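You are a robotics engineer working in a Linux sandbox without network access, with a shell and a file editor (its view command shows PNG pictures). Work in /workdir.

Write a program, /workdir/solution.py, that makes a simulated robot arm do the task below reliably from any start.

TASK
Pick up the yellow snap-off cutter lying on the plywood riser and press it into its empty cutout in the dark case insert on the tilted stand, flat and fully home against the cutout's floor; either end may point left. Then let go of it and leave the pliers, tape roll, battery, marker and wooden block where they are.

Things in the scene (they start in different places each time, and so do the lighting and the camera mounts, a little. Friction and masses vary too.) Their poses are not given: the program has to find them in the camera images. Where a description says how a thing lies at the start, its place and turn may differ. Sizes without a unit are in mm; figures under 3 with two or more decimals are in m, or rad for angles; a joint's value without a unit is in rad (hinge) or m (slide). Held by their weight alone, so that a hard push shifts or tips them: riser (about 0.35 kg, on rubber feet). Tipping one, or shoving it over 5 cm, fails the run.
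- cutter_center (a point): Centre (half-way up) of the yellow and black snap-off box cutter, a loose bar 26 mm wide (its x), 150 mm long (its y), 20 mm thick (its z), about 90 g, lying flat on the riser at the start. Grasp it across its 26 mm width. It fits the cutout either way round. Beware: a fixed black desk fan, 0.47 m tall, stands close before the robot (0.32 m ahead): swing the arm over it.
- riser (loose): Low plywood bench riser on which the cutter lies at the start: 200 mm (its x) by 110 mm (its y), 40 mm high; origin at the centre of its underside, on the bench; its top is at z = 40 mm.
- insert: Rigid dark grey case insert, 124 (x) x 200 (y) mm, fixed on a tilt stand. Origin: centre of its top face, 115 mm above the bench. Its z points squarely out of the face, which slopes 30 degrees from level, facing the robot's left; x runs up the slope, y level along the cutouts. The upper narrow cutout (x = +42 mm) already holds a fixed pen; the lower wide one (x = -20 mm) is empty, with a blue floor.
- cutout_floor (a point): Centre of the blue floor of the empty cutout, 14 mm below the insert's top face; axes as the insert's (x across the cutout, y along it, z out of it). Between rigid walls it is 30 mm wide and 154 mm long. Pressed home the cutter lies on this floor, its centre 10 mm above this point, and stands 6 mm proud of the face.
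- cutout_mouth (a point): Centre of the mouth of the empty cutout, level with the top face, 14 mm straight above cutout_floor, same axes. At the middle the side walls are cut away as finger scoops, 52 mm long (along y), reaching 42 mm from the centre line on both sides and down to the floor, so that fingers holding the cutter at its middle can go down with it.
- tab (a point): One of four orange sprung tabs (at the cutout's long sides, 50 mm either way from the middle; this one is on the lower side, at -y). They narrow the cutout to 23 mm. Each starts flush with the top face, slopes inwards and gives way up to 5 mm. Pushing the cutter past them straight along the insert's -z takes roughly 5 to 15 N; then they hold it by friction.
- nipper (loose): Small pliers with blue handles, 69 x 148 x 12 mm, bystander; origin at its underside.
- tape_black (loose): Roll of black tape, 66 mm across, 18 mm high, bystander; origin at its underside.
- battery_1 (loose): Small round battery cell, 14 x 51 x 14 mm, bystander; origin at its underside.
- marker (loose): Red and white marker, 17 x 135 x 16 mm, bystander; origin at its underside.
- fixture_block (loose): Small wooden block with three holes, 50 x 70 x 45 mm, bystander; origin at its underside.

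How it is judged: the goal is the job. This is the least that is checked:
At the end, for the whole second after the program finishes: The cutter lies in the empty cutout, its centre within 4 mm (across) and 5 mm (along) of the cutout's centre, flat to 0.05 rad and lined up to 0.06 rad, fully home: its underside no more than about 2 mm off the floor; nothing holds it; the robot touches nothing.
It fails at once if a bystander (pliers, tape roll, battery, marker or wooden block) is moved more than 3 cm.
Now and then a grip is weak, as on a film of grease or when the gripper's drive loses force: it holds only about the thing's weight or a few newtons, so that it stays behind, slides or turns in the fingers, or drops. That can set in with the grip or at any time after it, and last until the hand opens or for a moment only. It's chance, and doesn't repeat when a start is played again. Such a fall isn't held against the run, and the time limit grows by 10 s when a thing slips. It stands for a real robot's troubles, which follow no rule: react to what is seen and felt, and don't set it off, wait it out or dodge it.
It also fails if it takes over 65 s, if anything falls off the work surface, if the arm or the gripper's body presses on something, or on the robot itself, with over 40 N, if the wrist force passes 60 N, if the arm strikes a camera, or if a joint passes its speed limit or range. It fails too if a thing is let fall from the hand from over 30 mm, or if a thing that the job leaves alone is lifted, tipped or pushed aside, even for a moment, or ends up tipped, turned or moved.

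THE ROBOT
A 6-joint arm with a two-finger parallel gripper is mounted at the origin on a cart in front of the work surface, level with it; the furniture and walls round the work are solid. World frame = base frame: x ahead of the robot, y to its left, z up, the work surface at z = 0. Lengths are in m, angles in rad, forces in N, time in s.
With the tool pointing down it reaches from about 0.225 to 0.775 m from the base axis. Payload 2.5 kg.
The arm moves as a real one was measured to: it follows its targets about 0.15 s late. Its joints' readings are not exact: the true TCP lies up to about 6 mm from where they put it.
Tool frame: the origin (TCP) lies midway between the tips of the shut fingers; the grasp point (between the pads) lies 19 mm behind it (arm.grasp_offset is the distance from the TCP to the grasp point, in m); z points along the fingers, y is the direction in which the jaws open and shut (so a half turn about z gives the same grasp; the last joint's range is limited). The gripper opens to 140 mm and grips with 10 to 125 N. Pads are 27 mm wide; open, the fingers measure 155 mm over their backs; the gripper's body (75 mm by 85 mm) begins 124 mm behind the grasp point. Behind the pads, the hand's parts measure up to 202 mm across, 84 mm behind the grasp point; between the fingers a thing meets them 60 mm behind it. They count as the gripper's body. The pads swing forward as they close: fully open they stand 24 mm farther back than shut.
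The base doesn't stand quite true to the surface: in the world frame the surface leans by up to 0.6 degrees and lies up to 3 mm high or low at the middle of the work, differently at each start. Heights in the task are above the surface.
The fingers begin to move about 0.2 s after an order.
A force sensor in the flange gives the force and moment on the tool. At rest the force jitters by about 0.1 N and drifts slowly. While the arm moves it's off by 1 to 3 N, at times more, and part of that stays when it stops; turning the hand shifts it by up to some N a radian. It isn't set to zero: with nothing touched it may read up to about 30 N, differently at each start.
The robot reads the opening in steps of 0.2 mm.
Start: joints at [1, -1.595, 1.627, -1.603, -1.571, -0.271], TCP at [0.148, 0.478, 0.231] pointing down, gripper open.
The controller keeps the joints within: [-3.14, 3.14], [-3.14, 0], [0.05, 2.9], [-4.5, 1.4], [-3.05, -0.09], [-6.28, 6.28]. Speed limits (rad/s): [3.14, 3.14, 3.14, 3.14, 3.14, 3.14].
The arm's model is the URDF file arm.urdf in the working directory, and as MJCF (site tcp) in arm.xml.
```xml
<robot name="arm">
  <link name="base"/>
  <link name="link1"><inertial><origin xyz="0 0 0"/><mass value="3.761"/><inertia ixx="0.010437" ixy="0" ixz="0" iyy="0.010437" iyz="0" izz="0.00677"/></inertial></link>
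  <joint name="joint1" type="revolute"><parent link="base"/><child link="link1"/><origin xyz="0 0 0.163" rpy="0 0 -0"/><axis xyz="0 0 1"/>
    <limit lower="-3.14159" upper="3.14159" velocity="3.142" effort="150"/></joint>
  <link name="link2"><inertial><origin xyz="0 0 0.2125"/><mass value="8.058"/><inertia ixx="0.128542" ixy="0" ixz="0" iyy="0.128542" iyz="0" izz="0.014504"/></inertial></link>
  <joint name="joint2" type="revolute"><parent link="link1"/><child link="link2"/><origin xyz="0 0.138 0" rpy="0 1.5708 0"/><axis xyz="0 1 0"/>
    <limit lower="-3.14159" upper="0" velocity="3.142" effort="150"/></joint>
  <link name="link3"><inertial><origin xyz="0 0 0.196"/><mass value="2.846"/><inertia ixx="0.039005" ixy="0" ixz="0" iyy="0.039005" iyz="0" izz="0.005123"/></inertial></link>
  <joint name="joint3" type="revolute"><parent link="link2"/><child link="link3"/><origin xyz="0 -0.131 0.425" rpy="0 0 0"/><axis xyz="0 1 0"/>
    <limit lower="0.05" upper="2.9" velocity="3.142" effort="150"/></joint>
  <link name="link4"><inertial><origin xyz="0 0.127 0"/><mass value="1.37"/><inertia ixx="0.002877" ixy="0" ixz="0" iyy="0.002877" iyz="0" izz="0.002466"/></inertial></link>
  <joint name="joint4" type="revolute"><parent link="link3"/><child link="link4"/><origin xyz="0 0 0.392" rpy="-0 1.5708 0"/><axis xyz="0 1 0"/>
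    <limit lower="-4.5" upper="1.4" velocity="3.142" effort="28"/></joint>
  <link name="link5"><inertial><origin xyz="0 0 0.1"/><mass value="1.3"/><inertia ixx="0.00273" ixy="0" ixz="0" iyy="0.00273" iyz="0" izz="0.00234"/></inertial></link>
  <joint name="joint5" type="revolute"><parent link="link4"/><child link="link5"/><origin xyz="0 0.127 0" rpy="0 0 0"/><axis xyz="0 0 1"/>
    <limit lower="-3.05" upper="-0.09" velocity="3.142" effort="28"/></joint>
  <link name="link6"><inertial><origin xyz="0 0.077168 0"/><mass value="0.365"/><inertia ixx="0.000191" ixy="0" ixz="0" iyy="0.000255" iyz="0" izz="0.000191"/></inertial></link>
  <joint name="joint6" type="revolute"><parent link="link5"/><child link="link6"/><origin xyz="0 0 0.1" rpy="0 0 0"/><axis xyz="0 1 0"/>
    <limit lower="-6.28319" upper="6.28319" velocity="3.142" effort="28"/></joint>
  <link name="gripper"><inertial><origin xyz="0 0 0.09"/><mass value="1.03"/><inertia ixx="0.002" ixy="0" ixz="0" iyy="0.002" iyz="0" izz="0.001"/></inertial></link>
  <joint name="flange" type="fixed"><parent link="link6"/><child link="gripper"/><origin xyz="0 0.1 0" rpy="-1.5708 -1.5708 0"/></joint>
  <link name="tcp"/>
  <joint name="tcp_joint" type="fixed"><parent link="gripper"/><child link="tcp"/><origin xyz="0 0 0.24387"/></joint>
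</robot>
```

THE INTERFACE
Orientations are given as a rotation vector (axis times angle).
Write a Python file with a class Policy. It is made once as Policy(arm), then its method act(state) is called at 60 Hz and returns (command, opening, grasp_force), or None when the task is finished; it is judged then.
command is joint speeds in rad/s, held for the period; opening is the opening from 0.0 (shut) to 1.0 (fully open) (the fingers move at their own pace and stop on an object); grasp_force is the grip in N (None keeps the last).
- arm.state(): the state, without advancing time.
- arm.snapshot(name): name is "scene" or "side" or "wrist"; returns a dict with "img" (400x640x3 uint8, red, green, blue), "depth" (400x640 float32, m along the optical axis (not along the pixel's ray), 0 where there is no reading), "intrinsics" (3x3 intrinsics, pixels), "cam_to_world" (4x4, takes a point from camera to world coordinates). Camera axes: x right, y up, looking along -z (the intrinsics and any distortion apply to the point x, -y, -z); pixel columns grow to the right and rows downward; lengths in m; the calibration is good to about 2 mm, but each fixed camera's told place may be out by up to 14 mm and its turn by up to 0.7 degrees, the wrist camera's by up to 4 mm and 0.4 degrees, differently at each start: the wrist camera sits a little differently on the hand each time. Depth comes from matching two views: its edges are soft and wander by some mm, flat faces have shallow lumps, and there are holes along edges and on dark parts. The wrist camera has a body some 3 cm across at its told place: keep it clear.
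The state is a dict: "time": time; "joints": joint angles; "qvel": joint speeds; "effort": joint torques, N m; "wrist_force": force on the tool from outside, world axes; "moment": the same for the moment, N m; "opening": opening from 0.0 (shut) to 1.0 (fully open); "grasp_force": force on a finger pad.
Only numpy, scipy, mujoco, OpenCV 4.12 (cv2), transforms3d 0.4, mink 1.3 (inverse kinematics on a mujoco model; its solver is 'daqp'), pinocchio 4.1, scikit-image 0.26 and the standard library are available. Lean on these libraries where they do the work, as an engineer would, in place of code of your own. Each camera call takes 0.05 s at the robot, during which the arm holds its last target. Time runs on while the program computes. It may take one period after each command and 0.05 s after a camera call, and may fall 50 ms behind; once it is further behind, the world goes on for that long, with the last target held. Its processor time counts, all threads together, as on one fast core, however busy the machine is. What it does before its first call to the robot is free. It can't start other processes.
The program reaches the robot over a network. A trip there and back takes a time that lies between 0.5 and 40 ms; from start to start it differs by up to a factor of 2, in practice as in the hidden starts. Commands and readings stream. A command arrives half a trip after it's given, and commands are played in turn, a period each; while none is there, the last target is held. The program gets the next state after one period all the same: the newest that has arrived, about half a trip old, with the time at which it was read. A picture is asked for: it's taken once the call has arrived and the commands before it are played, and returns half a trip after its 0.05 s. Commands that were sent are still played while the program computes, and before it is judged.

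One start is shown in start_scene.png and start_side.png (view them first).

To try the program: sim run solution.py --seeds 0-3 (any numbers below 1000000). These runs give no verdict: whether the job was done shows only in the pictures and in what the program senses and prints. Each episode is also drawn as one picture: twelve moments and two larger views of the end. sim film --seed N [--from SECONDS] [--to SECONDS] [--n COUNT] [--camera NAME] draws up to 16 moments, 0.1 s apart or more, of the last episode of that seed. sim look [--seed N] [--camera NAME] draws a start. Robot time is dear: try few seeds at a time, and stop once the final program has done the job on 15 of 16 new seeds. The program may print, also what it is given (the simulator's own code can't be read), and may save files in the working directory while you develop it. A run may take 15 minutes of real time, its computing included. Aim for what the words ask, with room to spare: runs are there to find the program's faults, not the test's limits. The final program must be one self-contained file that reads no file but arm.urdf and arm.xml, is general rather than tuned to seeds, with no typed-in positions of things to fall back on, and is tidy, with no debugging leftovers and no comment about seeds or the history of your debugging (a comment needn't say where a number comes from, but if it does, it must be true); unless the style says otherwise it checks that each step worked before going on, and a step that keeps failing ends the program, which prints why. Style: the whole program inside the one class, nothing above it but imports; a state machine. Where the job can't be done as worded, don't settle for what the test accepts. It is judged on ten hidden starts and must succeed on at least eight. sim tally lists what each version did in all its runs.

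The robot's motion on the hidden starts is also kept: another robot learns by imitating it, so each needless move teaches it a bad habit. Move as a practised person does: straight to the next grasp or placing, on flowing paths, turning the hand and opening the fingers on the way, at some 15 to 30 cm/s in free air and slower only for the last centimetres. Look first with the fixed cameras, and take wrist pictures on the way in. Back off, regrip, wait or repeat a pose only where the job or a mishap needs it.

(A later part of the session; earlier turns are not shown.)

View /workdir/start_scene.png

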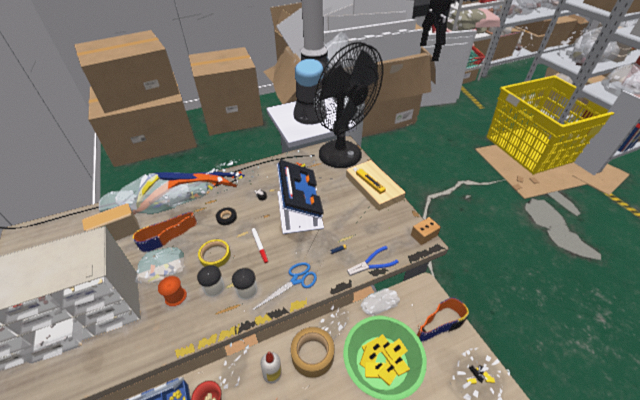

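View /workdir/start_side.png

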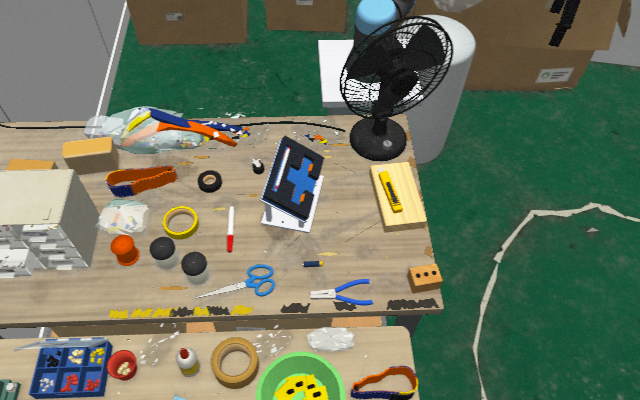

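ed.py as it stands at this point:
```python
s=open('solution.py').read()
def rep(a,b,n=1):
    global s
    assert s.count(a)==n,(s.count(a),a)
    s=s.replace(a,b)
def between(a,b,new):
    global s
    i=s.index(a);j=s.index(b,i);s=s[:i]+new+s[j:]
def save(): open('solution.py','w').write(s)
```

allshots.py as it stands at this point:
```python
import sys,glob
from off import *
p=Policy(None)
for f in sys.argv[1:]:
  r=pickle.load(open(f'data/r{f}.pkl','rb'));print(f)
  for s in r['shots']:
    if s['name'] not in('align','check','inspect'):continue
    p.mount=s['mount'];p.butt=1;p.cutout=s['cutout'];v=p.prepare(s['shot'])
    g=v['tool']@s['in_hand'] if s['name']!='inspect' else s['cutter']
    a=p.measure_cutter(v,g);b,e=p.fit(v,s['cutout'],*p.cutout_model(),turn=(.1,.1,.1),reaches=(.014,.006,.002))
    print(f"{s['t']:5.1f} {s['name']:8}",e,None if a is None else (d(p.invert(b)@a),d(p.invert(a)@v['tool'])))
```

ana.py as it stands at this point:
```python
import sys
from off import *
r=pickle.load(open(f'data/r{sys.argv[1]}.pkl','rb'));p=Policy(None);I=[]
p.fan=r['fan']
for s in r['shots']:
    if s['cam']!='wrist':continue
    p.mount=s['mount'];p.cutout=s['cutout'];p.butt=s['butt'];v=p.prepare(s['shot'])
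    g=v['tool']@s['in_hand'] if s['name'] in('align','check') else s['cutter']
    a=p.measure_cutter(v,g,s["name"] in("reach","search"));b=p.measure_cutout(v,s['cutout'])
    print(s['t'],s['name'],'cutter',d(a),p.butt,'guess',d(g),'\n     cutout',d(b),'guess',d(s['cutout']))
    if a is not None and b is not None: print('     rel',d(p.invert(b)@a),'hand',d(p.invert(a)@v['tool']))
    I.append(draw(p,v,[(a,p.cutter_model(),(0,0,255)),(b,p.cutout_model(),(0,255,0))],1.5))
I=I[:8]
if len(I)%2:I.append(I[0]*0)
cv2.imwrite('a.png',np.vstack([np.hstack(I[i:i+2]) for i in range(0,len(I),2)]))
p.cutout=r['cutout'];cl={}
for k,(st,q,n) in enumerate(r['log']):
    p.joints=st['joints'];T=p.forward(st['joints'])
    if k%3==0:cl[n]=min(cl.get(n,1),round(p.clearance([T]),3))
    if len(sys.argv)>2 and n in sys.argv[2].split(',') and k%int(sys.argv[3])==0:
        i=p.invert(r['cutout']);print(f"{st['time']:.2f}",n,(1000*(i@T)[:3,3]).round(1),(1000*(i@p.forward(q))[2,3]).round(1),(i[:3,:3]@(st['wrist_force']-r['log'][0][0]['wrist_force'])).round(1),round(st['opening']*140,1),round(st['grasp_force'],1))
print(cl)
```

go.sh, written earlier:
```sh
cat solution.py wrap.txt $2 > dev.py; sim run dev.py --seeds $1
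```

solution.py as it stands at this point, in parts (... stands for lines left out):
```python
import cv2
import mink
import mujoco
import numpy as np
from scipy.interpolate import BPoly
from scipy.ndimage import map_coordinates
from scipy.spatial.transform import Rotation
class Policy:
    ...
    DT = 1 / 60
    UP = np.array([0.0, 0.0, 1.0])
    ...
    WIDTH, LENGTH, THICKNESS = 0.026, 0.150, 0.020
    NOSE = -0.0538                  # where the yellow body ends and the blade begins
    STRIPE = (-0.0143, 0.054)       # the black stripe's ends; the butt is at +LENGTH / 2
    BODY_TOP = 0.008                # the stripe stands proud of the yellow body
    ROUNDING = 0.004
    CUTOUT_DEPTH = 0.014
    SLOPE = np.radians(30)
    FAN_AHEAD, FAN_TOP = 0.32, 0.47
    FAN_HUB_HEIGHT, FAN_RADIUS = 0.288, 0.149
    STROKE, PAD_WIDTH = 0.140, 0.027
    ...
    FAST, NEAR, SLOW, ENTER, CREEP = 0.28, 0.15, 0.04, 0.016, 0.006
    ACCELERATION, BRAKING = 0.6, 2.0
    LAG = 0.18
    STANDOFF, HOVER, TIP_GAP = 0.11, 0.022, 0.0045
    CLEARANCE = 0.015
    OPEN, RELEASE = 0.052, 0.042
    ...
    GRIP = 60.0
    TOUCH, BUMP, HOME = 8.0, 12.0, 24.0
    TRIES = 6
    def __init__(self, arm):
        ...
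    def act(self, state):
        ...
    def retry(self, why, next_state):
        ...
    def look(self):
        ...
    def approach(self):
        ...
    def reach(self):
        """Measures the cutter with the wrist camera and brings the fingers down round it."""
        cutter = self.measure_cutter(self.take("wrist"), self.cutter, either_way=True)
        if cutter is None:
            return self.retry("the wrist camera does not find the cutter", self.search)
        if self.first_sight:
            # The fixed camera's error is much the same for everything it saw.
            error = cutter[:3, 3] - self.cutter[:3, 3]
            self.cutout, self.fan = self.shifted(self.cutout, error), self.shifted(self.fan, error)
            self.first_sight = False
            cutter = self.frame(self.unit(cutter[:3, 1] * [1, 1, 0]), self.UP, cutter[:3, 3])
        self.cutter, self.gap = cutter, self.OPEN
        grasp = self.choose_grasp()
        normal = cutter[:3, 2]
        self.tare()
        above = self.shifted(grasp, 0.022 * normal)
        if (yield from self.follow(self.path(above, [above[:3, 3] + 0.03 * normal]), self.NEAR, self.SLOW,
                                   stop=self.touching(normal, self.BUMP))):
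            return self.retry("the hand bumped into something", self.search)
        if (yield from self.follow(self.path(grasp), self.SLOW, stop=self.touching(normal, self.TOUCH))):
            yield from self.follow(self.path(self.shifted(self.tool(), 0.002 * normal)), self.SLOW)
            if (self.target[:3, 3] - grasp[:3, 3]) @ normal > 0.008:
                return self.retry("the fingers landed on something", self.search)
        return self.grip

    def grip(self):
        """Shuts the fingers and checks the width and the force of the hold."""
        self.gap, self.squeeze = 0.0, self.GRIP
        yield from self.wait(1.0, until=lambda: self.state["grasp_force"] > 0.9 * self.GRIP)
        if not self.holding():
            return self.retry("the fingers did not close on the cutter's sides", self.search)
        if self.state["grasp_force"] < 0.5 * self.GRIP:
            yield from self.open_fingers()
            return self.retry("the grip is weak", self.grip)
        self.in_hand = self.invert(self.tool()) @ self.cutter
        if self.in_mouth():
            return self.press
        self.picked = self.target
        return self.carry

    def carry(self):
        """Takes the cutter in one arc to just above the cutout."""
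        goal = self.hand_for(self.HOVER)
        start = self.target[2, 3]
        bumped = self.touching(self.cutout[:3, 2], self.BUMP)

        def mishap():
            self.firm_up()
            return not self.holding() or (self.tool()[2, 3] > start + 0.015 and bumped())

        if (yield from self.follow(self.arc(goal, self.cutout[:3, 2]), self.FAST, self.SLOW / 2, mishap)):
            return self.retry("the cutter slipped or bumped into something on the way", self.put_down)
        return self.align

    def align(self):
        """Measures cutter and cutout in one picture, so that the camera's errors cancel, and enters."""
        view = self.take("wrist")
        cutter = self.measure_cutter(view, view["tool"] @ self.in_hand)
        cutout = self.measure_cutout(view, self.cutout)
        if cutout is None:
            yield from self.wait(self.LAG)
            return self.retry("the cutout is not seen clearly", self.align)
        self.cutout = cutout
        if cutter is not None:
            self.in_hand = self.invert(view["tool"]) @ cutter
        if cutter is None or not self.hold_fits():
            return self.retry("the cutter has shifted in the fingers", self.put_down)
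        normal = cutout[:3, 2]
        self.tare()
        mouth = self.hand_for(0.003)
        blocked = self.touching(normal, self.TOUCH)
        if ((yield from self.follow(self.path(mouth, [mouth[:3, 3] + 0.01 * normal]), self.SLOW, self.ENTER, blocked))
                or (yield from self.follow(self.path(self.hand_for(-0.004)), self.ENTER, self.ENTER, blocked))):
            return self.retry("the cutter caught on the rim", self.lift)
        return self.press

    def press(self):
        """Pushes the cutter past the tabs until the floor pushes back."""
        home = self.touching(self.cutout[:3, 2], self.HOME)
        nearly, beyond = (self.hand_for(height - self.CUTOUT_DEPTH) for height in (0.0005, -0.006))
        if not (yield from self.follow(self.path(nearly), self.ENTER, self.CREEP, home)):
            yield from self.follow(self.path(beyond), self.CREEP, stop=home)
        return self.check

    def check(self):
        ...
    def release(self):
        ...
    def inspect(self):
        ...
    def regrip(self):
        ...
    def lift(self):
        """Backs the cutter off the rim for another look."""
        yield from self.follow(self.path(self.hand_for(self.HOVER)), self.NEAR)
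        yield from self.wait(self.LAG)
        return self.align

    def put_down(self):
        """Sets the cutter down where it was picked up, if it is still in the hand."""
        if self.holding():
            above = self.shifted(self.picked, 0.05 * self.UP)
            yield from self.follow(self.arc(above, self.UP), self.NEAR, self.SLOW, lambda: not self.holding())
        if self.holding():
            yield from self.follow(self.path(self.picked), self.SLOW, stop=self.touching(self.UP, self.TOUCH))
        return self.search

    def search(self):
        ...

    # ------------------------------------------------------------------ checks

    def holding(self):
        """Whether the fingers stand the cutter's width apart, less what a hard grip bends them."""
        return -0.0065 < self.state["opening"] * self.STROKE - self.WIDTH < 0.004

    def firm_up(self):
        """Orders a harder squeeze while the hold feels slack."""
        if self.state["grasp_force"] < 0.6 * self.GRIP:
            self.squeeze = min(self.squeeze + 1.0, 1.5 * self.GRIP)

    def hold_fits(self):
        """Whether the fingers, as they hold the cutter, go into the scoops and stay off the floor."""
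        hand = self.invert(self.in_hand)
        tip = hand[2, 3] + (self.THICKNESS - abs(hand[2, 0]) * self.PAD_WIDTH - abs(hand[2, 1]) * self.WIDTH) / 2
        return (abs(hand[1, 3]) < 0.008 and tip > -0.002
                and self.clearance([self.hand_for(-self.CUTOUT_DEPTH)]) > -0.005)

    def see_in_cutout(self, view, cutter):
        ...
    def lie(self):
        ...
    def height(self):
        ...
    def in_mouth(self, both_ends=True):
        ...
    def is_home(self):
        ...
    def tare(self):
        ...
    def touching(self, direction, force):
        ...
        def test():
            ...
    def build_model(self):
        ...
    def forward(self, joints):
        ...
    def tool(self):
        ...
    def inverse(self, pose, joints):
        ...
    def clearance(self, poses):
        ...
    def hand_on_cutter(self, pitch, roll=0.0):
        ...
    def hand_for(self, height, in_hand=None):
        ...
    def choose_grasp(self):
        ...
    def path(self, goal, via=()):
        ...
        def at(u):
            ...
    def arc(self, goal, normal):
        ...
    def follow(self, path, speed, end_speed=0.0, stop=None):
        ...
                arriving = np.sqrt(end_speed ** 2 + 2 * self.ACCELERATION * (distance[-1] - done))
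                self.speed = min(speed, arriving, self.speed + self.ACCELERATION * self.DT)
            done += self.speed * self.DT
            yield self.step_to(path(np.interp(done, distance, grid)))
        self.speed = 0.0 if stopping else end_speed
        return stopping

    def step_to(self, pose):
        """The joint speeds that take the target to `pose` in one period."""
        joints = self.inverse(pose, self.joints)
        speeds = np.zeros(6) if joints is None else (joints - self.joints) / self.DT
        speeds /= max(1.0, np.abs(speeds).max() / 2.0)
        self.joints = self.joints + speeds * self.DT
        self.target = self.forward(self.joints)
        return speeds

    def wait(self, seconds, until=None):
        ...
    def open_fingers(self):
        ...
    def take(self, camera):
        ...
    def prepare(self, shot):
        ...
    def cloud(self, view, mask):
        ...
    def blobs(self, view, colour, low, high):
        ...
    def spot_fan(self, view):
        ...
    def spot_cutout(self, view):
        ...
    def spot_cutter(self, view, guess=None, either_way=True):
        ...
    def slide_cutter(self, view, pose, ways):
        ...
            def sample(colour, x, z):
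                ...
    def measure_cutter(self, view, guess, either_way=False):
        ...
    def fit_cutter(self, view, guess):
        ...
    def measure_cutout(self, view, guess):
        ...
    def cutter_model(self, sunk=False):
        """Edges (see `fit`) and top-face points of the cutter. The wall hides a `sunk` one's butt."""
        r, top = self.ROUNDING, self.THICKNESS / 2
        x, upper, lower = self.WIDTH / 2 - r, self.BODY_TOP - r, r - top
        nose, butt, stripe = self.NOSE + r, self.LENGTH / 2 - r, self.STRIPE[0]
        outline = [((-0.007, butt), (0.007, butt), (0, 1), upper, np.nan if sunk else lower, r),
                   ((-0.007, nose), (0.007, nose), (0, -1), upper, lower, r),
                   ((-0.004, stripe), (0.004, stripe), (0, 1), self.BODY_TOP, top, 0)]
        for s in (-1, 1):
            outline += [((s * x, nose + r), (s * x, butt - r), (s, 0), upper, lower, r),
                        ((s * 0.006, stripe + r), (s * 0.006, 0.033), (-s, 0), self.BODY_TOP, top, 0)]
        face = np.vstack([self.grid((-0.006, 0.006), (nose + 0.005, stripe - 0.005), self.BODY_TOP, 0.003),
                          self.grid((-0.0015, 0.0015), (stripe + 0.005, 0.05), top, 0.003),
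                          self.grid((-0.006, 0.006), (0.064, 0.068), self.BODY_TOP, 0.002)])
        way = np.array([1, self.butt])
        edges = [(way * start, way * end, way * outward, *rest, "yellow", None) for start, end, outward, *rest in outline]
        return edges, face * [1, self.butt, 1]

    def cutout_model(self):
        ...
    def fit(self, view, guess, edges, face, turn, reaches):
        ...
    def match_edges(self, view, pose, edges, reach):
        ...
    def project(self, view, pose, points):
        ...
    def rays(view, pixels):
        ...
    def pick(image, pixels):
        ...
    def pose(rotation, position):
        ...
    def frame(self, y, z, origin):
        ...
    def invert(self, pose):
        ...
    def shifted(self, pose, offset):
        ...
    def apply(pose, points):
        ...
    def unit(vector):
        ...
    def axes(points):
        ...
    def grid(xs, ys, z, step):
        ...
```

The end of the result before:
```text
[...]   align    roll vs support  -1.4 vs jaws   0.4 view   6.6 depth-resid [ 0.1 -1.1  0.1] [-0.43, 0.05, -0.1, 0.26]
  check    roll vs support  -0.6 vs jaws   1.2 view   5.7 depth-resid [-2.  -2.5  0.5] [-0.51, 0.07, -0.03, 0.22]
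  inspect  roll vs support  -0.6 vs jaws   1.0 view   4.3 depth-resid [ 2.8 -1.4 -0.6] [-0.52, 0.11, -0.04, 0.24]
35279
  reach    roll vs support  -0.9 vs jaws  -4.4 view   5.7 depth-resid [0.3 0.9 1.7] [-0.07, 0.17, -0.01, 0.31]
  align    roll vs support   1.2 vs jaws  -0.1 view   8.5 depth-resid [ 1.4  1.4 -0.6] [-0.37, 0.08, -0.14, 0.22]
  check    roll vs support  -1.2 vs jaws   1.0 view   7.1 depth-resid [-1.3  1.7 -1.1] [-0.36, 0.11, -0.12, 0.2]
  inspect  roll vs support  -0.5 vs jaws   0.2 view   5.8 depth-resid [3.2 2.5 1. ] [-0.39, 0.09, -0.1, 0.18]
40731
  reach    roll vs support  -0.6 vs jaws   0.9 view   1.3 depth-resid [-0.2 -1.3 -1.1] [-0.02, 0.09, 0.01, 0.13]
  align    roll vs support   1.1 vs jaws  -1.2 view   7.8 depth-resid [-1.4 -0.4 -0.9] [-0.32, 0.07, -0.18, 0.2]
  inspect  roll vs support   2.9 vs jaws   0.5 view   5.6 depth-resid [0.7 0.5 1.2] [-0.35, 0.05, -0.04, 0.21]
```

```bash
cd /workdir; python - <<'E'
from ed import *
between("        face = np.vstack([self.grid((-0.006","        way =",'''        face = np.vstack([self.grid((-0.0075, 0.0075), (nose + 0.003, stripe - 0.004), self.BODY_TOP, 0.0015),
                          self.grid((-0.003, 0.003), (stripe + 0.005, 0.05), top, 0.002),
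                          self.grid((-0.0075, 0.0075), (0.0645, 0.069), self.BODY_TOP, 0.0015)])
''')
rep("self.shifted(self.fan, error)","self.shifted(self.fan, error * [1, 1, 0])")
save()
E
python -W ignore roll.py 03103 08872 91383 13690 35279 40731 | cut -c1-62; python allshots.py 03103 08872 91383 13690 | sed 's/array//g'
```

```text
03103
  reach    roll vs support   0.1 vs jaws  -9.3 view   6.9 dept
  align    roll vs support  -0.8 vs jaws  -8.9 view  17.0 dept
  check    roll vs support   0.2 vs jaws  -9.0 view  17.3 dept
  inspect  roll vs support  -0.8 vs jaws  -8.3 view  11.9 dept
08872
  reach    roll vs support  -0.2 vs jaws  -9.8 view  10.7 dept
  align    roll vs support   1.8 vs jaws -10.7 view  19.6 dept
  check    roll vs support  -0.4 vs jaws -10.2 view  19.1 dept
  inspect  roll vs support  -1.2 vs jaws  -9.4 view  13.0 dept
91383
  reach    roll vs support  -1.0 vs jaws   0.4 view   4.6 dept
  align    roll vs support  -0.0 vs jaws   0.2 view   7.3 dept
  check    roll vs support   0.0 vs jaws   0.5 view   6.9 dept
  inspect  roll vs support   0.5 vs jaws  -0.1 view   5.9 dept
13690
  reach    roll vs support  -0.5 vs jaws   0.7 view   2.8 dept
  align    roll vs support  -1.2 vs jaws   0.3 view   6.7 dept
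  check    roll vs support  -1.1 vs jaws   1.6 view   5.2 dept
  inspect  roll vs support  -0.2 vs jaws   0.6 view   4.7 dept
35279
  reach    roll vs support  -0.5 vs jaws  -4.8 view   6.1 dept
  align    roll vs support   1.3 vs jaws  -0.2 view   8.5 dept
  check    roll vs support  -1.3 vs jaws   1.1 view   7.0 dept
  inspect  roll vs support   0.5 vs jaws  -0.8 view   6.8 dept
40731
  reach    roll vs support  -0.7 vs jaws   1.0 view   1.2 dept
  align    roll vs support   0.6 vs jaws  -0.8 view   7.3 dept
  inspect  roll vs support   3.2 vs jaws   0.2 view   5.9 dept
03103
  6.0 align    [80 34] (([-1.8, -3.1, 36.7, 91.3,  0.7, -0.8]), ([ -2.2,   1.7,   2.2,  -0.7,  -9.3, -20.6]))
  8.1 check    [66 26] (([ 0.4,  0.7, -4.1, 90.1,  0. ,  0.2]), ([ -2.2,   1.2,   1.8,  -0.8,  -9.4, -20.6]))
  9.3 inspect  [106  45] (([-0.5,  0.7, -3.9, 90.1, -0. , -0.8]), ([ -2.4,   1.2,  70.7,  -1.1,  -8.5, -20.6]))
08872
  5.9 align    [72 33] (([-6. , -3.8, 39.5, 91.4, -0.7,  1.8]), ([  1.1,   0.9,   1.6,  -1.1, -10.9, -15.8]))
  8.2 check    [73 22] (([-0.3,  0.2, -4.2, 90.4,  0.1, -0.4]), ([  1.3,   0.8,   1.4,  -1.3, -10.3, -15.6]))
  9.3 inspect  [109  37] (([-0.4,  0.5, -3.9, 90.2, -0. , -1.2]), ([ -0.2,   0.4,  70. ,  -1.3,  -9.4, -15.5]))
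91383
  6.3 align    [81 36] (([-6.9, -3.2, 39.9, 90.6, -0. , -0. ]), ([ -0.8,   1.3,   0.1,  -0.3,   0.3, -20.3]))
  8.6 check    [72 27] (([-0.3,  0.4, -4. , 90.2, -0.1,  0. ]), ([ -0.8,   1.1,  -0.1,  -0.4,   0.7, -20.3]))
  9.8 inspect  [81 41] (([-0.3,  0.5, -3.6, 90.2, -0.3,  0.5]), ([  0.6,   0.3,  68.4,  -0.4,   0.1, -19.9]))
13690
  6.5 align    [77 39] (([-4.5, -8.3, 34.9, 89.9,  1.1, -1.2]), ([ -1.9,   1.2,  -0.7,   0.1,   0.2, -20.5]))
  8.6 check    [72 26] (([-0.5,  0.5, -4. , 89.7,  0.2, -1.1]), ([ -1.6,   0.8,  -0.7,   0.4,   1.6, -20.6]))
  9.8 inspect  [72 45] (([-0.2,  0.3, -4. , 90.3, -0.3, -0.2]), ([ -1.9,   0.5,  68. ,  -0.2,   0.7, -20.2]))
```

```bash
cd /workdir; cat > inj.txt <<'E'

_B2 = Policy
class Policy(_B2):
    FAULT={'08872':('carry',-1,28),'03103':('press',-1,25.9),'91383':('carry',0.5,28),'13690':('carry',1.0,28)}
    t0=None;over=False
    def act(s, st):
        r=super().act(st)
        if r is None or s.over: return r
        name,delay,gap=s.FAULT[s.tag]
        if s.t0 is None and s.running.__name__==name: s.t0=st['time']
        if s.t0 is not None and st['time']>s.t0+delay:
            if s.gap>0 or (gap>27 and st['time']>s.t0+max(delay,0)+.4): s.over=True
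            else: return r[0],gap/140,r[2]
        return r
E
sh go.sh 1,2,4,5 inj.txt
```

```text
seed 1: ran (15.09 s)
  peaks (forces smoothed over 0.04 s; joint_speed as a share of its limit): {'wrist_N': 29.62, 'joint_speed': 0.21}
  printed:
    tag 08872
      0.00 approach;  2.92 reach;  4.23 grip;  4.57 carry;5.4 s: the cutter slipped or bumped into something on the way.
      5.37 search;  7.27 reach;  8.60 grip;  8.93 carry;  10.32 align;  11.32 press;  12.45 check;  12.55 release;  13.55 inspect;Done: the cutter is home.
      13.73 end;
    fan [0.355 0.009 0.288] lie mm [-0.4  0.4] h 0.1 roll/pitch/yaw [-0.6  0.  -0.2] hand [-16. -10.] minGrip 0
seed 2: ran (10.68 s)
  peaks (forces smoothed over 0.04 s; joint_speed as a share of its limit): {'wrist_N': 28.35, 'joint_speed': 0.21}
  printed:
    tag 03103
      0.00 approach;  3.00 reach;  4.25 grip;  4.58 carry;  5.97 align;  6.90 press;  8.07 check;  8.17 release;  9.15 inspect;Done: the cutter is home.
      9.33 end;
    fan [0.344 0.002 0.288] lie mm [-0.6  0.5] h -0.1 roll/pitch/yaw [-0.4 -0.1 -0.2] hand [-20.  -9.] minGrip 16
seed 4: ran (15.91 s)
  peaks (forces smoothed over 0.04 s; joint_speed as a share of its limit): {'wrist_N': 30.34, 'joint_speed': 0.32}
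  printed:
    tag 91383
      0.00 approach;  3.28 reach;  4.65 grip;  4.98 carry;6.2 s: the cutter slipped or bumped into something on the way.
      6.22 search;  8.25 reach;  9.60 grip;  9.93 carry;  11.07 align;  12.13 press;  13.27 check;  13.37 release;  14.38 inspect;Done: the cutter is home.
      14.56 end;
    fan [ 0.359 -0.001  0.288] lie mm [-0.4  0.1] h 0.4 roll/pitch/yaw [-1.1  0.1 -0.3] hand [-12.  -2.] minGrip 0
seed 5: ran (20.56 s)
  peaks (forces smoothed over 0.04 s; joint_speed as a share of its limit): {'wrist_N': 7.98, 'joint_speed': 0.36}
  printed:
    tag 13690
      0.00 approach;  3.45 reach;  4.80 grip;  5.13 carry;  6.50 align;  7.92 press;  9.62 check;9.7 s: the cutter is not in the cutout.
      9.72 search;11.8 s: the wrist camera does not find the cutter.
    13.3 s: the wrist camera does not find the cutter.
    14.8 s: the wrist camera does not find the cutter.
    16.3 s: the wrist camera does not find the cutter.
    17.7 s: the wrist camera does not find the cutter.
    Giving up: the wrist camera does not find the cutter.
      19.21 end;
    fan [ 0.357 -0.008  0.288] lie mm [-120.4   -2.1] h -27.0 roll/pitch/yaw [-28.6   1.7  -3.6] hand [-19.   5.] minGrip 0
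seed 1 drawn, picture: /workdir/pics/film_23_1.png
seed 2 drawn, picture: /workdir/pics/film_23_2.png
seed 4 drawn, picture: /workdir/pics/film_23_4.png
seed 5 drawn, picture: /workdir/pics/film_23_5.png
4 run
```

```bash
cd /workdir; python ana.py 13690 carry,align,press 8 2>&1| cut -c1-120
```

View /workdir/a.png

View /workdir/pics/film_23_4.png

```text
3.45 reach cutter [502.  -70.2  48.9 -17.9   0.5  -0.7] 1 guess [495.2 -64.1  50.  -17.7  -2.4   0. ] 
     cutout [ 592.7 -254.1  104.2   -9.1    0.5   30.1] guess [ 582.4 -249.   100.    -9.2    1.1   29.3]
     rel [-171.9 -119.1   36.9   82.3   -4.5  -30.3] hand [ -6.9  -8.  123.9   0.3   0.7 -22.9]
6.5 align cutter [ 587.4 -235.6  106.2  -14.4    2.2   24.4] 1 guess [ 588.8 -231.   132.2   -9.3    1.1   29. ] 
     cutout [ 592.2 -255.   104.9   -9.5    0.5   30. ] guess [ 589.3 -255.1   98.8   -9.2    1.1   29.3]
     rel [-15.1  -8.   10.3  84.9  -1.   -5.4] hand [  6.4   1.4  25.    5.    4.5 -18.8]
9.7167 check cutter None 1 guess [ 591.5 -259.8   96.4   -9.5    0.5   30. ] 
     cutout [ 592.4 -254.9  105.4   -9.6    0.5   29.7] guess [ 592.2 -255.   104.9   -9.5    0.5   30. ]
10.7667 search cutter None 1 guess [502.  -70.2  48.9 -17.9   0.    0. ] 
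     cutout [ 592.5 -254.8  105.4   -9.6    0.4   29.8] guess [ 592.2 -255.   104.9   -9.5    0.5   30. ]
11.8 reach cutter None 1 guess [ 606.8 -167.1   19.    -5.6   -0.3    0. ] 
     cutout [ 592.9 -254.2  104.1   -9.6    0.7   30. ] guess [ 592.2 -255.   104.9   -9.5    0.5   30. ]
12.8 search cutter None 1 guess [ 606.8 -167.1   19.    -5.6   -0.3    0. ] 
     cutout [ 593.  -254.5  104.3   -9.7    0.5   30.3] guess [ 592.2 -255.   104.9   -9.5    0.5   30. ]
13.2917 reach cutter None 1 guess [ 605.7 -167.1   17.7   -5.6    0.2    0. ] 
     cutout [ 593.  -254.1  104.3   -9.7    0.5   30. ] guess [ 592.2 -255.   104.9   -9.5    0.5   30. ]
14.2583 search cutter None 1 guess [ 605.7 -167.1   17.7   -5.6    0.2    0. ] 
     cutout [ 593.1 -254.5  104.5   -9.7    0.6   30. ] guess [ 592.2 -255.   104.9   -9.5    0.5   30. ]
14.7583 reach cutter None 1 guess [ 605.5 -167.2   17.7   -5.4    0.3    0. ] 
     cutout [ 593.  -254.1  104.3   -9.7    0.5   30. ] guess [ 592.2 -255.   104.9   -9.5    0.5   30. ]
15.7417 search cutter None 1 guess [ 605.5 -167.2   17.7   -5.4    0.3    0. ] 
     cutout [ 593.1 -254.5  104.5   -9.6    0.6   30.2] guess [ 592.2 -255.   104.9   -9.5    0.5   30. ]
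16.2583 reach cutter None 1 guess [ 605.8 -167.1   17.8   -5.5    0.3    0. ] 
     cutout [ 593.  -254.2  104.2   -9.6    0.6   30.1] guess [ 592.2 -255.   104.9   -9.5    0.5   30. ]
17.2083 search cutter None 1 guess [ 605.8 -167.1   17.8   -5.5    0.3    0. ] 
     cutout [ 593.1 -254.6  104.3   -9.6    0.5   30.2] guess [ 592.2 -255.   104.9   -9.5    0.5   30. ]
17.7083 reach cutter None 1 guess [ 605.7 -167.1   17.7   -5.4    0.2    0. ] 
     cutout [ 593.  -254.2  104.3   -9.6    0.5   30.2] guess [ 592.2 -255.   104.9   -9.5    0.5   30. ]
18.6917 search cutter None 1 guess [ 605.7 -167.1   17.7   -5.4    0.2    0. ] 
     cutout [ 593.1 -254.6  104.2   -9.6    0.5   30.4] guess [ 592.2 -255.   104.9   -9.5    0.5   30. ]
19.2083 reach cutter None 1 guess [ 605.6 -167.2   17.9   -5.5    0.2    0. ] 
     cutout [ 593.  -254.2  104.4   -9.7    0.6   29.9] guess [ 592.2 -255.   104.9   -9.5    0.5   30. ]
5.22 carry [-172.6 -119.8   35.6] 38.2 [2.9 7.6 1.3] 22.8 59.7
5.35 carry [-170.9 -120.    38.4] 49.4 [-0.7  7.3 -3.8] 22.8 59.4
5.48 carry [-163.3 -118.5   48.2] 64.6 [-0.   7.1 -4.6] 22.8 59.4
5.62 carry [-147.4 -112.5   61.9] 75.6 [-0.4  7.  -4. ] 22.8 59.4
5.75 carry [-123.7  -99.8   72.7] 78.0 [-1.5  6.7 -1. ] 22.8 59.4
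5.88 carry [-97.9 -83.   76.4] 74.3 [ 0.5  6.3 -1.1] 22.8 59.4
6.02 carry [-72.8 -64.4  73.9] 65.9 [-1.9  6.7 -2.5] 22.8 59.4
6.15 carry [-48.8 -44.9  66.4] 53.5 [-3.   6.3 -1.6] 22.8 59.4
6.28 carry [-27.4 -26.2  54.9] 40.1 [-2.8  5.4 -1.9] 22.8 59.4
6.42 carry [-12.1 -12.2  42. ] 28.6 [-4.2  7.4 -1.6] 28.0 0.0
6.60 align [-3.4 -4.4 28.4] 28.1 [-3.1  7.  -3. ] 28.0 0.0
6.73 align [-1.6 -3.1 28.3] 32.5 [-1.5  6.5 -2.1] 28.0 0.0
6.87 align [ 0.3 -2.  31.9] 35.9 [-3.7  6.1 -2.8] 5.6 0.0
7.00 align [ 1.8 -1.1 35.3] 38.4 [-3.4  6.8 -2.6] 0.0 0.0
7.13 align [ 3.1 -0.4 37.9] 40.1 [-2.4  6.3 -2.7] 0.0 0.0
7.27 align [ 4.2  0.2 39.8] 41.0 [-2.2  7.  -2.8] 0.0 0.0
7.40 align [ 5.2  0.7 40.7] 39.7 [-2.4  6.9 -3. ] 0.0 0.0
7.53 align [ 5.9  1.2 39.5] 36.6 [-3.9  6.3 -1.8] 0.0 0.0
7.67 align [ 6.3  1.3 37. ] 34.5 [-3.6  5.8 -2.3] 0.0 0.0
7.80 align [ 6.3  1.4 34.8] 32.4 [-3.4  6.  -1.4] 0.0 0.0
7.93 press [ 6.3  1.4 32.7] 30.4 [-3.4  6.4 -2. ] 0.0 0.0
8.07 press [ 6.3  1.4 30.7] 28.3 [-3.4  6.9 -1.4] 0.0 0.0
8.20 press [ 6.4  1.4 28.6] 26.2 [-3.5  6.  -1.5] 0.0 0.0
8.33 press [ 6.3  1.4 26.5] 24.0 [-3.6  6.5 -1. ] 0.0 0.0
8.47 press [ 6.4  1.4 24.4] 21.9 [-4.   7.  -1.3] 0.0 0.0
8.60 press [ 6.3  1.3 22.3] 20.9 [-3.9  6.6 -1. ] 0.0 0.0
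8.73 press [ 6.3  1.3 21.1] 20.1 [-3.4  7.  -1.5] 0.0 0.0
8.87 press [ 6.3  1.4 20.2] 19.3 [-2.9  6.6 -1.6] 0.0 0.0
9.00 press [ 6.4  1.4 19.4] 18.5 [-3.   6.4 -1.8] 0.0 0.0
9.13 press [ 6.3  1.4 18.6] 17.7 [-3.9  6.5 -0.9] 0.0 0.0
9.27 press [ 6.4  1.4 17.8] 16.9 [-3.3  6.8 -0.5] 0.0 0.0
9.40 press [ 6.4  1.4 17. ] 16.1 [-3.3  6.8 -1.2] 0.0 0.0
9.53 press [ 6.3  1.4 16.2] 15.3 [-2.7  6.5 -1.5] 0.0 0.0
{'approach': 0.044, 'reach': 0.032, 'grip': 0.028, 'carry': 0.028, 'align': 0.028, 'press': 0.023, 'check': 0.023, 'sear
```

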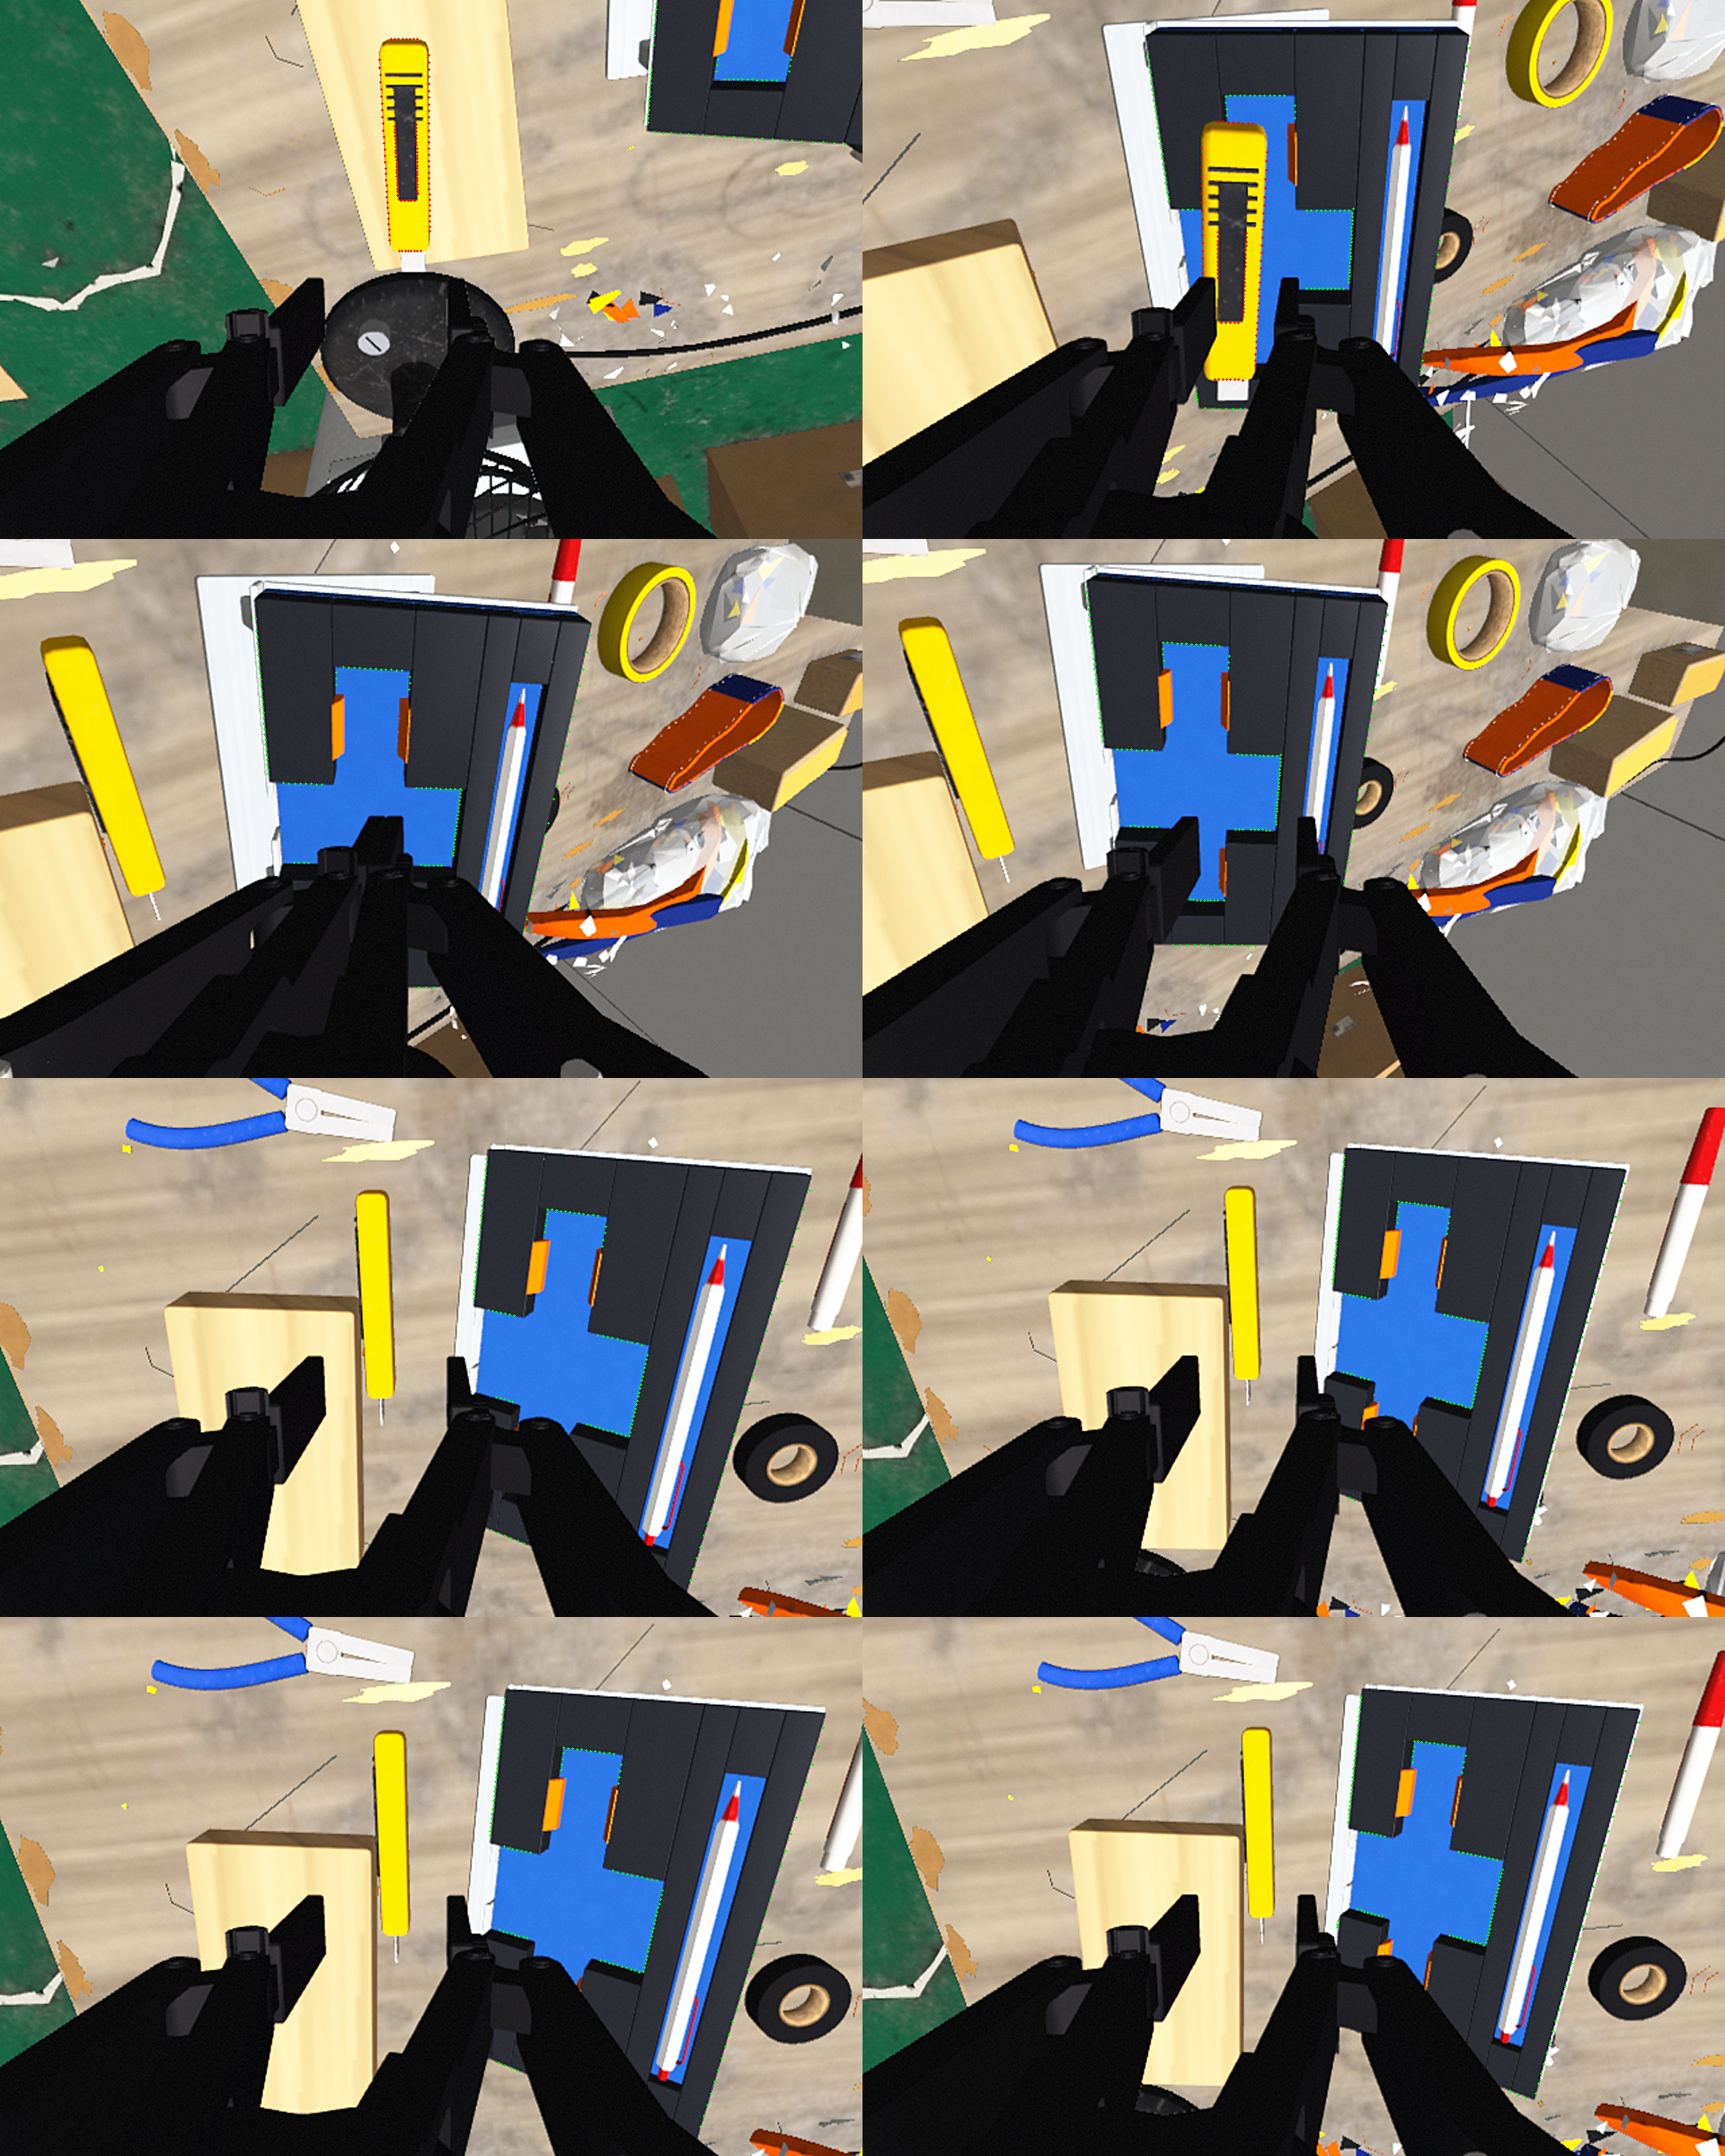

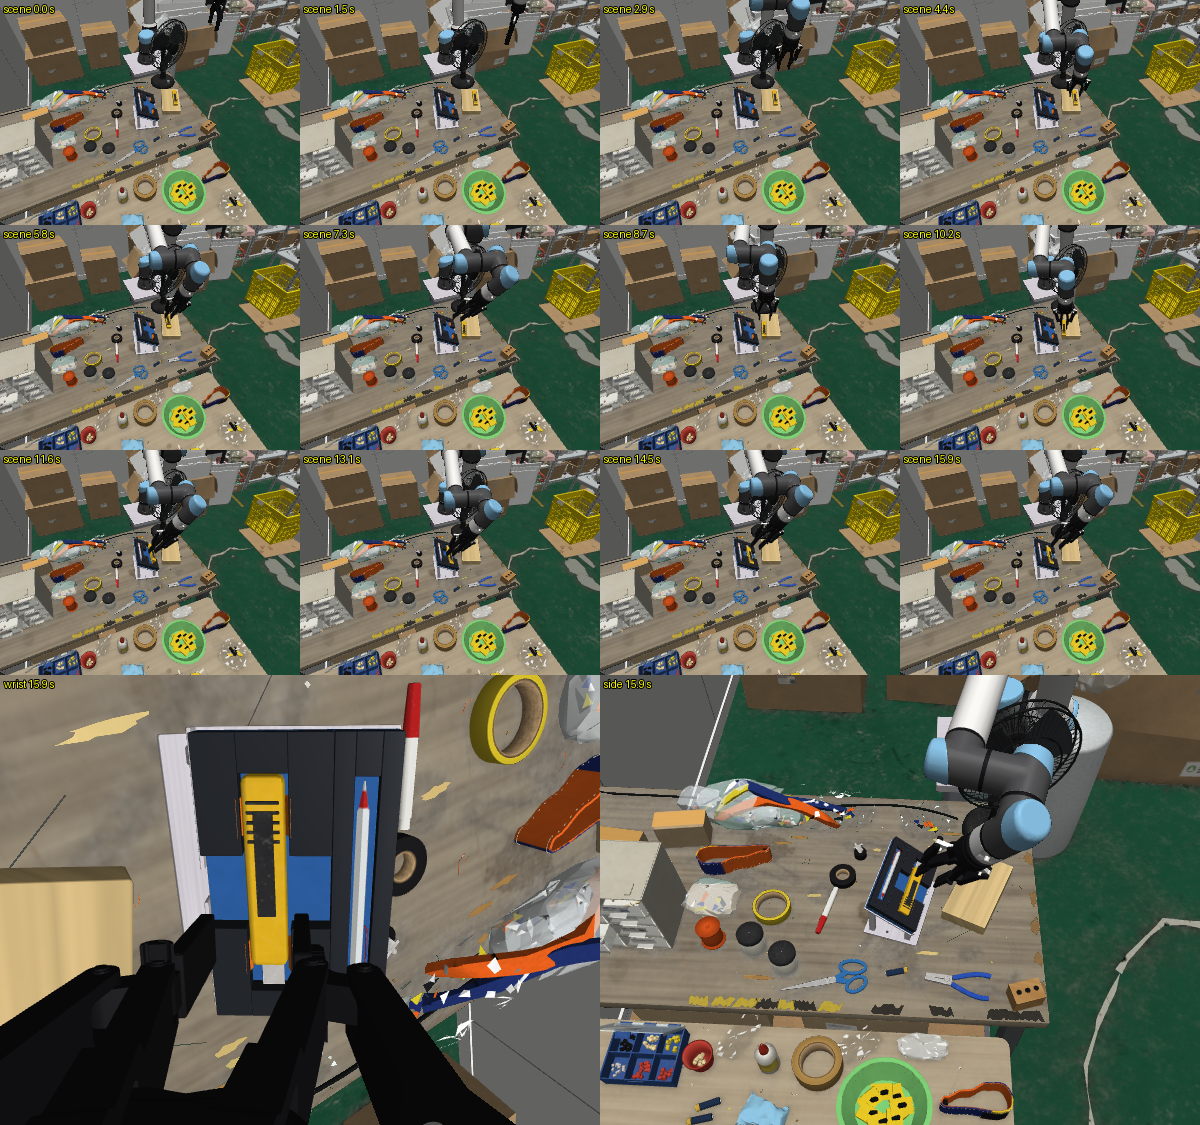

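```bash
cd /workdir; python - <<'E'
from ed import *
between("        start = self.target[2, 3]\n","        return self.align",'''        start = self.target[2, 3]
        bumped = self.touching(self.cutout[:3, 2], self.BUMP)
        if (yield from self.bring(self.arc(goal, self.cutout[:3, 2]), self.FAST, self.SLOW / 2,
                                  lambda: self.tool()[2, 3] > start + 0.015 and bumped())):
            return self.retry("the cutter slipped or bumped into something on the way", self.put_down)
''')
between("        if ((yield from self.follow(self.path(mouth","        return self.press",'''        if ((yield from self.bring(self.path(mouth, [mouth[:3, 3] + 0.01 * normal]), self.SLOW, self.ENTER, blocked))
                or (yield from self.bring(self.path(self.hand_for(-0.004)), self.ENTER, self.ENTER, blocked))):
            if self.holding():
                return self.retry("the cutter caught on the rim", self.lift)
            return self.retry("the cutter slipped out of the fingers", self.search)
''')
rep("self.follow(self.path(nearly)","self.bring(self.path(nearly)")
rep("self.follow(self.path(beyond), self.CREEP, stop=home)","self.bring(self.path(beyond), self.CREEP, stop=home)")
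rep("self.follow(self.arc(above, self.UP), self.NEAR, self.SLOW, lambda: not self.holding())","self.bring(self.arc(above, self.UP), self.NEAR, self.SLOW)")
rep("self.follow(self.path(self.picked)","self.bring(self.path(self.picked)")
between("    def firm_up","    def hold_fits","")
rep("    def step_to",'''    def bring(self, path, speed, end_speed=0.0, stop=None):
        """Like `follow`, with the cutter in hand: squeezes harder if the hold goes slack, stops if it is lost."""
        def watch():
            if self.state["grasp_force"] < 0.6 * self.GRIP:
                self.squeeze = min(self.squeeze + 1.0, 1.5 * self.GRIP)
            return not self.holding() or (stop is not None and stop())
        return (yield from self.follow(path, speed, end_speed, watch))

    def step_to''')
rep("and tip > -0.002\n","and -0.002 < tip < self.BODY_TOP + self.THICKNESS / 2\n")
save()
E
sh go.sh 10-17 | grep -v -e drawn -e printed
```

```text
seed 10: stopped at 1.17 s: the program stopped with an error, or used up its computing time (1.17 s)
  peaks (forces smoothed over 0.04 s; joint_speed as a share of its limit): {'wrist_N': 0.02, 'joint_speed': 0.0}
    Traceback (most recent call last):
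      File "/workdir/dev.py", line 797, in act
        L=s.lie();print('\nfan',s.fan[:3,3].round(3),'lie mm',(1e3*L[:2,3]).round(1),'h %.1f'%(1e3*s.height()),'roll/pitch/yaw',np.degrees([L[2,0],L[2,1],L[0,1]]).round(1),'hand',np.degrees(np.arcsin(s.in_hand[:2,2])).round(0),'minGrip',min([round(a['grasp_force']) for a,_,n in s.log if n in('carry','align','press')][3:] or [0]))
      File "/workdir/dev.py", line 304, in lie
        return self.invert(self.cutout) @ self.cutter
               ~~~~~~~~~~~^^^^^^^^^^^^^
      File "/workdir/dev.py", line 756, in invert
        return self.pose(pose[:3, :3].T, -pose[:3, :3].T @ pose[:3, 3])
                         ~~~~^^^^^^^^
    TypeError: 'NoneType' object is not subscriptable
    tag 27294
      0.00 look;0.2 s: the cutter, the cutout or the fan is not in sight.
    0.3 s: the cutter, the cutout or the fan is not in sight.
    0.5 s: the cutter, the cutout or the fan is not in sight.
    0.7 s: the cutter, the cutout or the fan is not in sight.
    0.8 s: the cutter, the cutout or the fan is not in sight.
    1.0 s: the cutter, the cutout or the fan is not in sight.
    Giving up: the cutter, the cutout or the fan is not in sight.
      1.18 end;
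seed 11: ran (25.76 s)
  peaks (forces smoothed over 0.04 s; joint_speed as a share of its limit): {'wrist_N': 44.92, 'joint_speed': 0.21}
    tag 57479
      0.00 approach;  3.20 reach;  4.58 grip;  4.92 carry;  6.40 align;  7.38 press;  7.98 check;8.1 s: the cutter stands 1.6 mm off the floor.
      8.08 regrip;  9.82 grip;  10.12 press;  12.60 check;12.7 s: the cutter stands 0.8 mm off the floor.
      12.70 regrip;  13.97 grip;  14.27 press;  15.63 check;15.7 s: the cutter stands 0.8 mm off the floor.
      15.73 regrip;  16.61 grip;  16.91 press;  18.68 check;18.8 s: the cutter stands 0.8 mm off the floor.
      18.79 regrip;  19.76 grip;  20.06 press;  20.98 check;21.1 s: the cutter stands 0.4 mm off the floor.
      21.09 regrip;  21.74 grip;  22.04 press;  23.12 check;  23.23 release;  24.23 inspect;Done: the cutter is home.
      24.41 end;
    fan [ 0.355 -0.008  0.288] lie mm [-0.5 -0.1] h 0.1 roll/pitch/yaw [-0.2 -0.4 -0.3] hand [-28.   4.] minGrip 57
seed 12: ran (10.87 s)
  peaks (forces smoothed over 0.04 s; joint_speed as a share of its limit): {'wrist_N': 29.82, 'joint_speed': 0.21}
    tag 36537
      0.00 approach;  3.03 reach;  4.37 grip;  4.72 carry;  6.13 align;  7.17 press;  8.23 check;  8.33 release;  9.33 inspect;Done: the cutter is home.
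      9.52 end;
    fan [0.356 0.006 0.288] lie mm [-0.5  1. ] h 0.1 roll/pitch/yaw [-0.4 -0.2 -0.2] hand [-25.  -4.] minGrip 59
seed 13: ran (10.85 s)
  peaks (forces smoothed over 0.04 s; joint_speed as a share of its limit): {'wrist_N': 28.71, 'joint_speed': 0.23}
    tag 23695
      0.00 approach;  3.13 reach;  4.52 grip;  4.85 carry;  6.13 align;  7.13 press;  8.22 check;  8.32 release;  9.32 inspect;Done: the cutter is home.
      9.50 end;
    fan [ 0.367 -0.001  0.288] lie mm [-0.3  0.5] h -0.0 roll/pitch/yaw [-0.4 -0.2 -0.4] hand [-17.  -4.] minGrip 59
seed 14: ran (10.85 s)
  peaks (forces smoothed over 0.04 s; joint_speed as a share of its limit): {'wrist_N': 31.54, 'joint_speed': 0.22}
    tag 47887
      0.00 approach;  3.22 reach;  4.52 grip;  4.85 carry;  6.22 align;  7.23 press;  8.22 check;  8.32 release;  9.32 inspect;Done: the cutter is home.
      9.50 end;
    fan [0.354 0.001 0.288] lie mm [-0.6 -0.2] h -0.1 roll/pitch/yaw [ 0.2 -0.2 -0.2] hand [-17.  -4.] minGrip 58
seed 15: ran (10.87 s)
  peaks (forces smoothed over 0.04 s; joint_speed as a share of its limit): {'wrist_N': 30.56, 'joint_speed': 0.21}
    tag 13128
      0.00 approach;  2.95 reach;  4.27 grip;  4.60 carry;  6.12 align;  7.15 press;  8.23 check;  8.33 release;  9.33 inspect;Done: the cutter is home.
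      9.52 end;
    fan [0.362 0.006 0.288] lie mm [-0.5  0.2] h -0.0 roll/pitch/yaw [-1.2 -0.  -0.3] hand [-12. -10.] minGrip 58
seed 16: ran (11.08 s)
  peaks (forces smoothed over 0.04 s; joint_speed as a share of its limit): {'wrist_N': 31.66, 'joint_speed': 0.22}
    tag 44369
      0.00 approach;  3.33 reach;  4.68 grip;  5.03 carry;  6.43 align;  7.38 press;  8.45 check;  8.55 release;  9.55 inspect;Done: the cutter is home.
      9.73 end;
    fan [ 0.357 -0.     0.288] lie mm [-0.2  0.6] h 0.3 roll/pitch/yaw [-0.4 -0.1 -0.3] hand [-16.  -1.] minGrip 60
seed 17: ran (11.27 s)
  peaks (forces smoothed over 0.04 s; joint_speed as a share of its limit): {'wrist_N': 29.9, 'joint_speed': 0.22}
    tag 93302
      0.00 approach;  3.48 reach;  4.80 grip;  5.13 carry;  6.60 align;  7.60 press;  8.63 check;  8.73 release;  9.73 inspect;Done: the cutter is home.
      9.92 end;
    fan [ 0.362 -0.005  0.288] lie mm [-0.6  0.2] h -0.1 roll/pitch/yaw [-0.8 -0.  -0.1] hand [-8.  0.] minGrip 59
8 run
```

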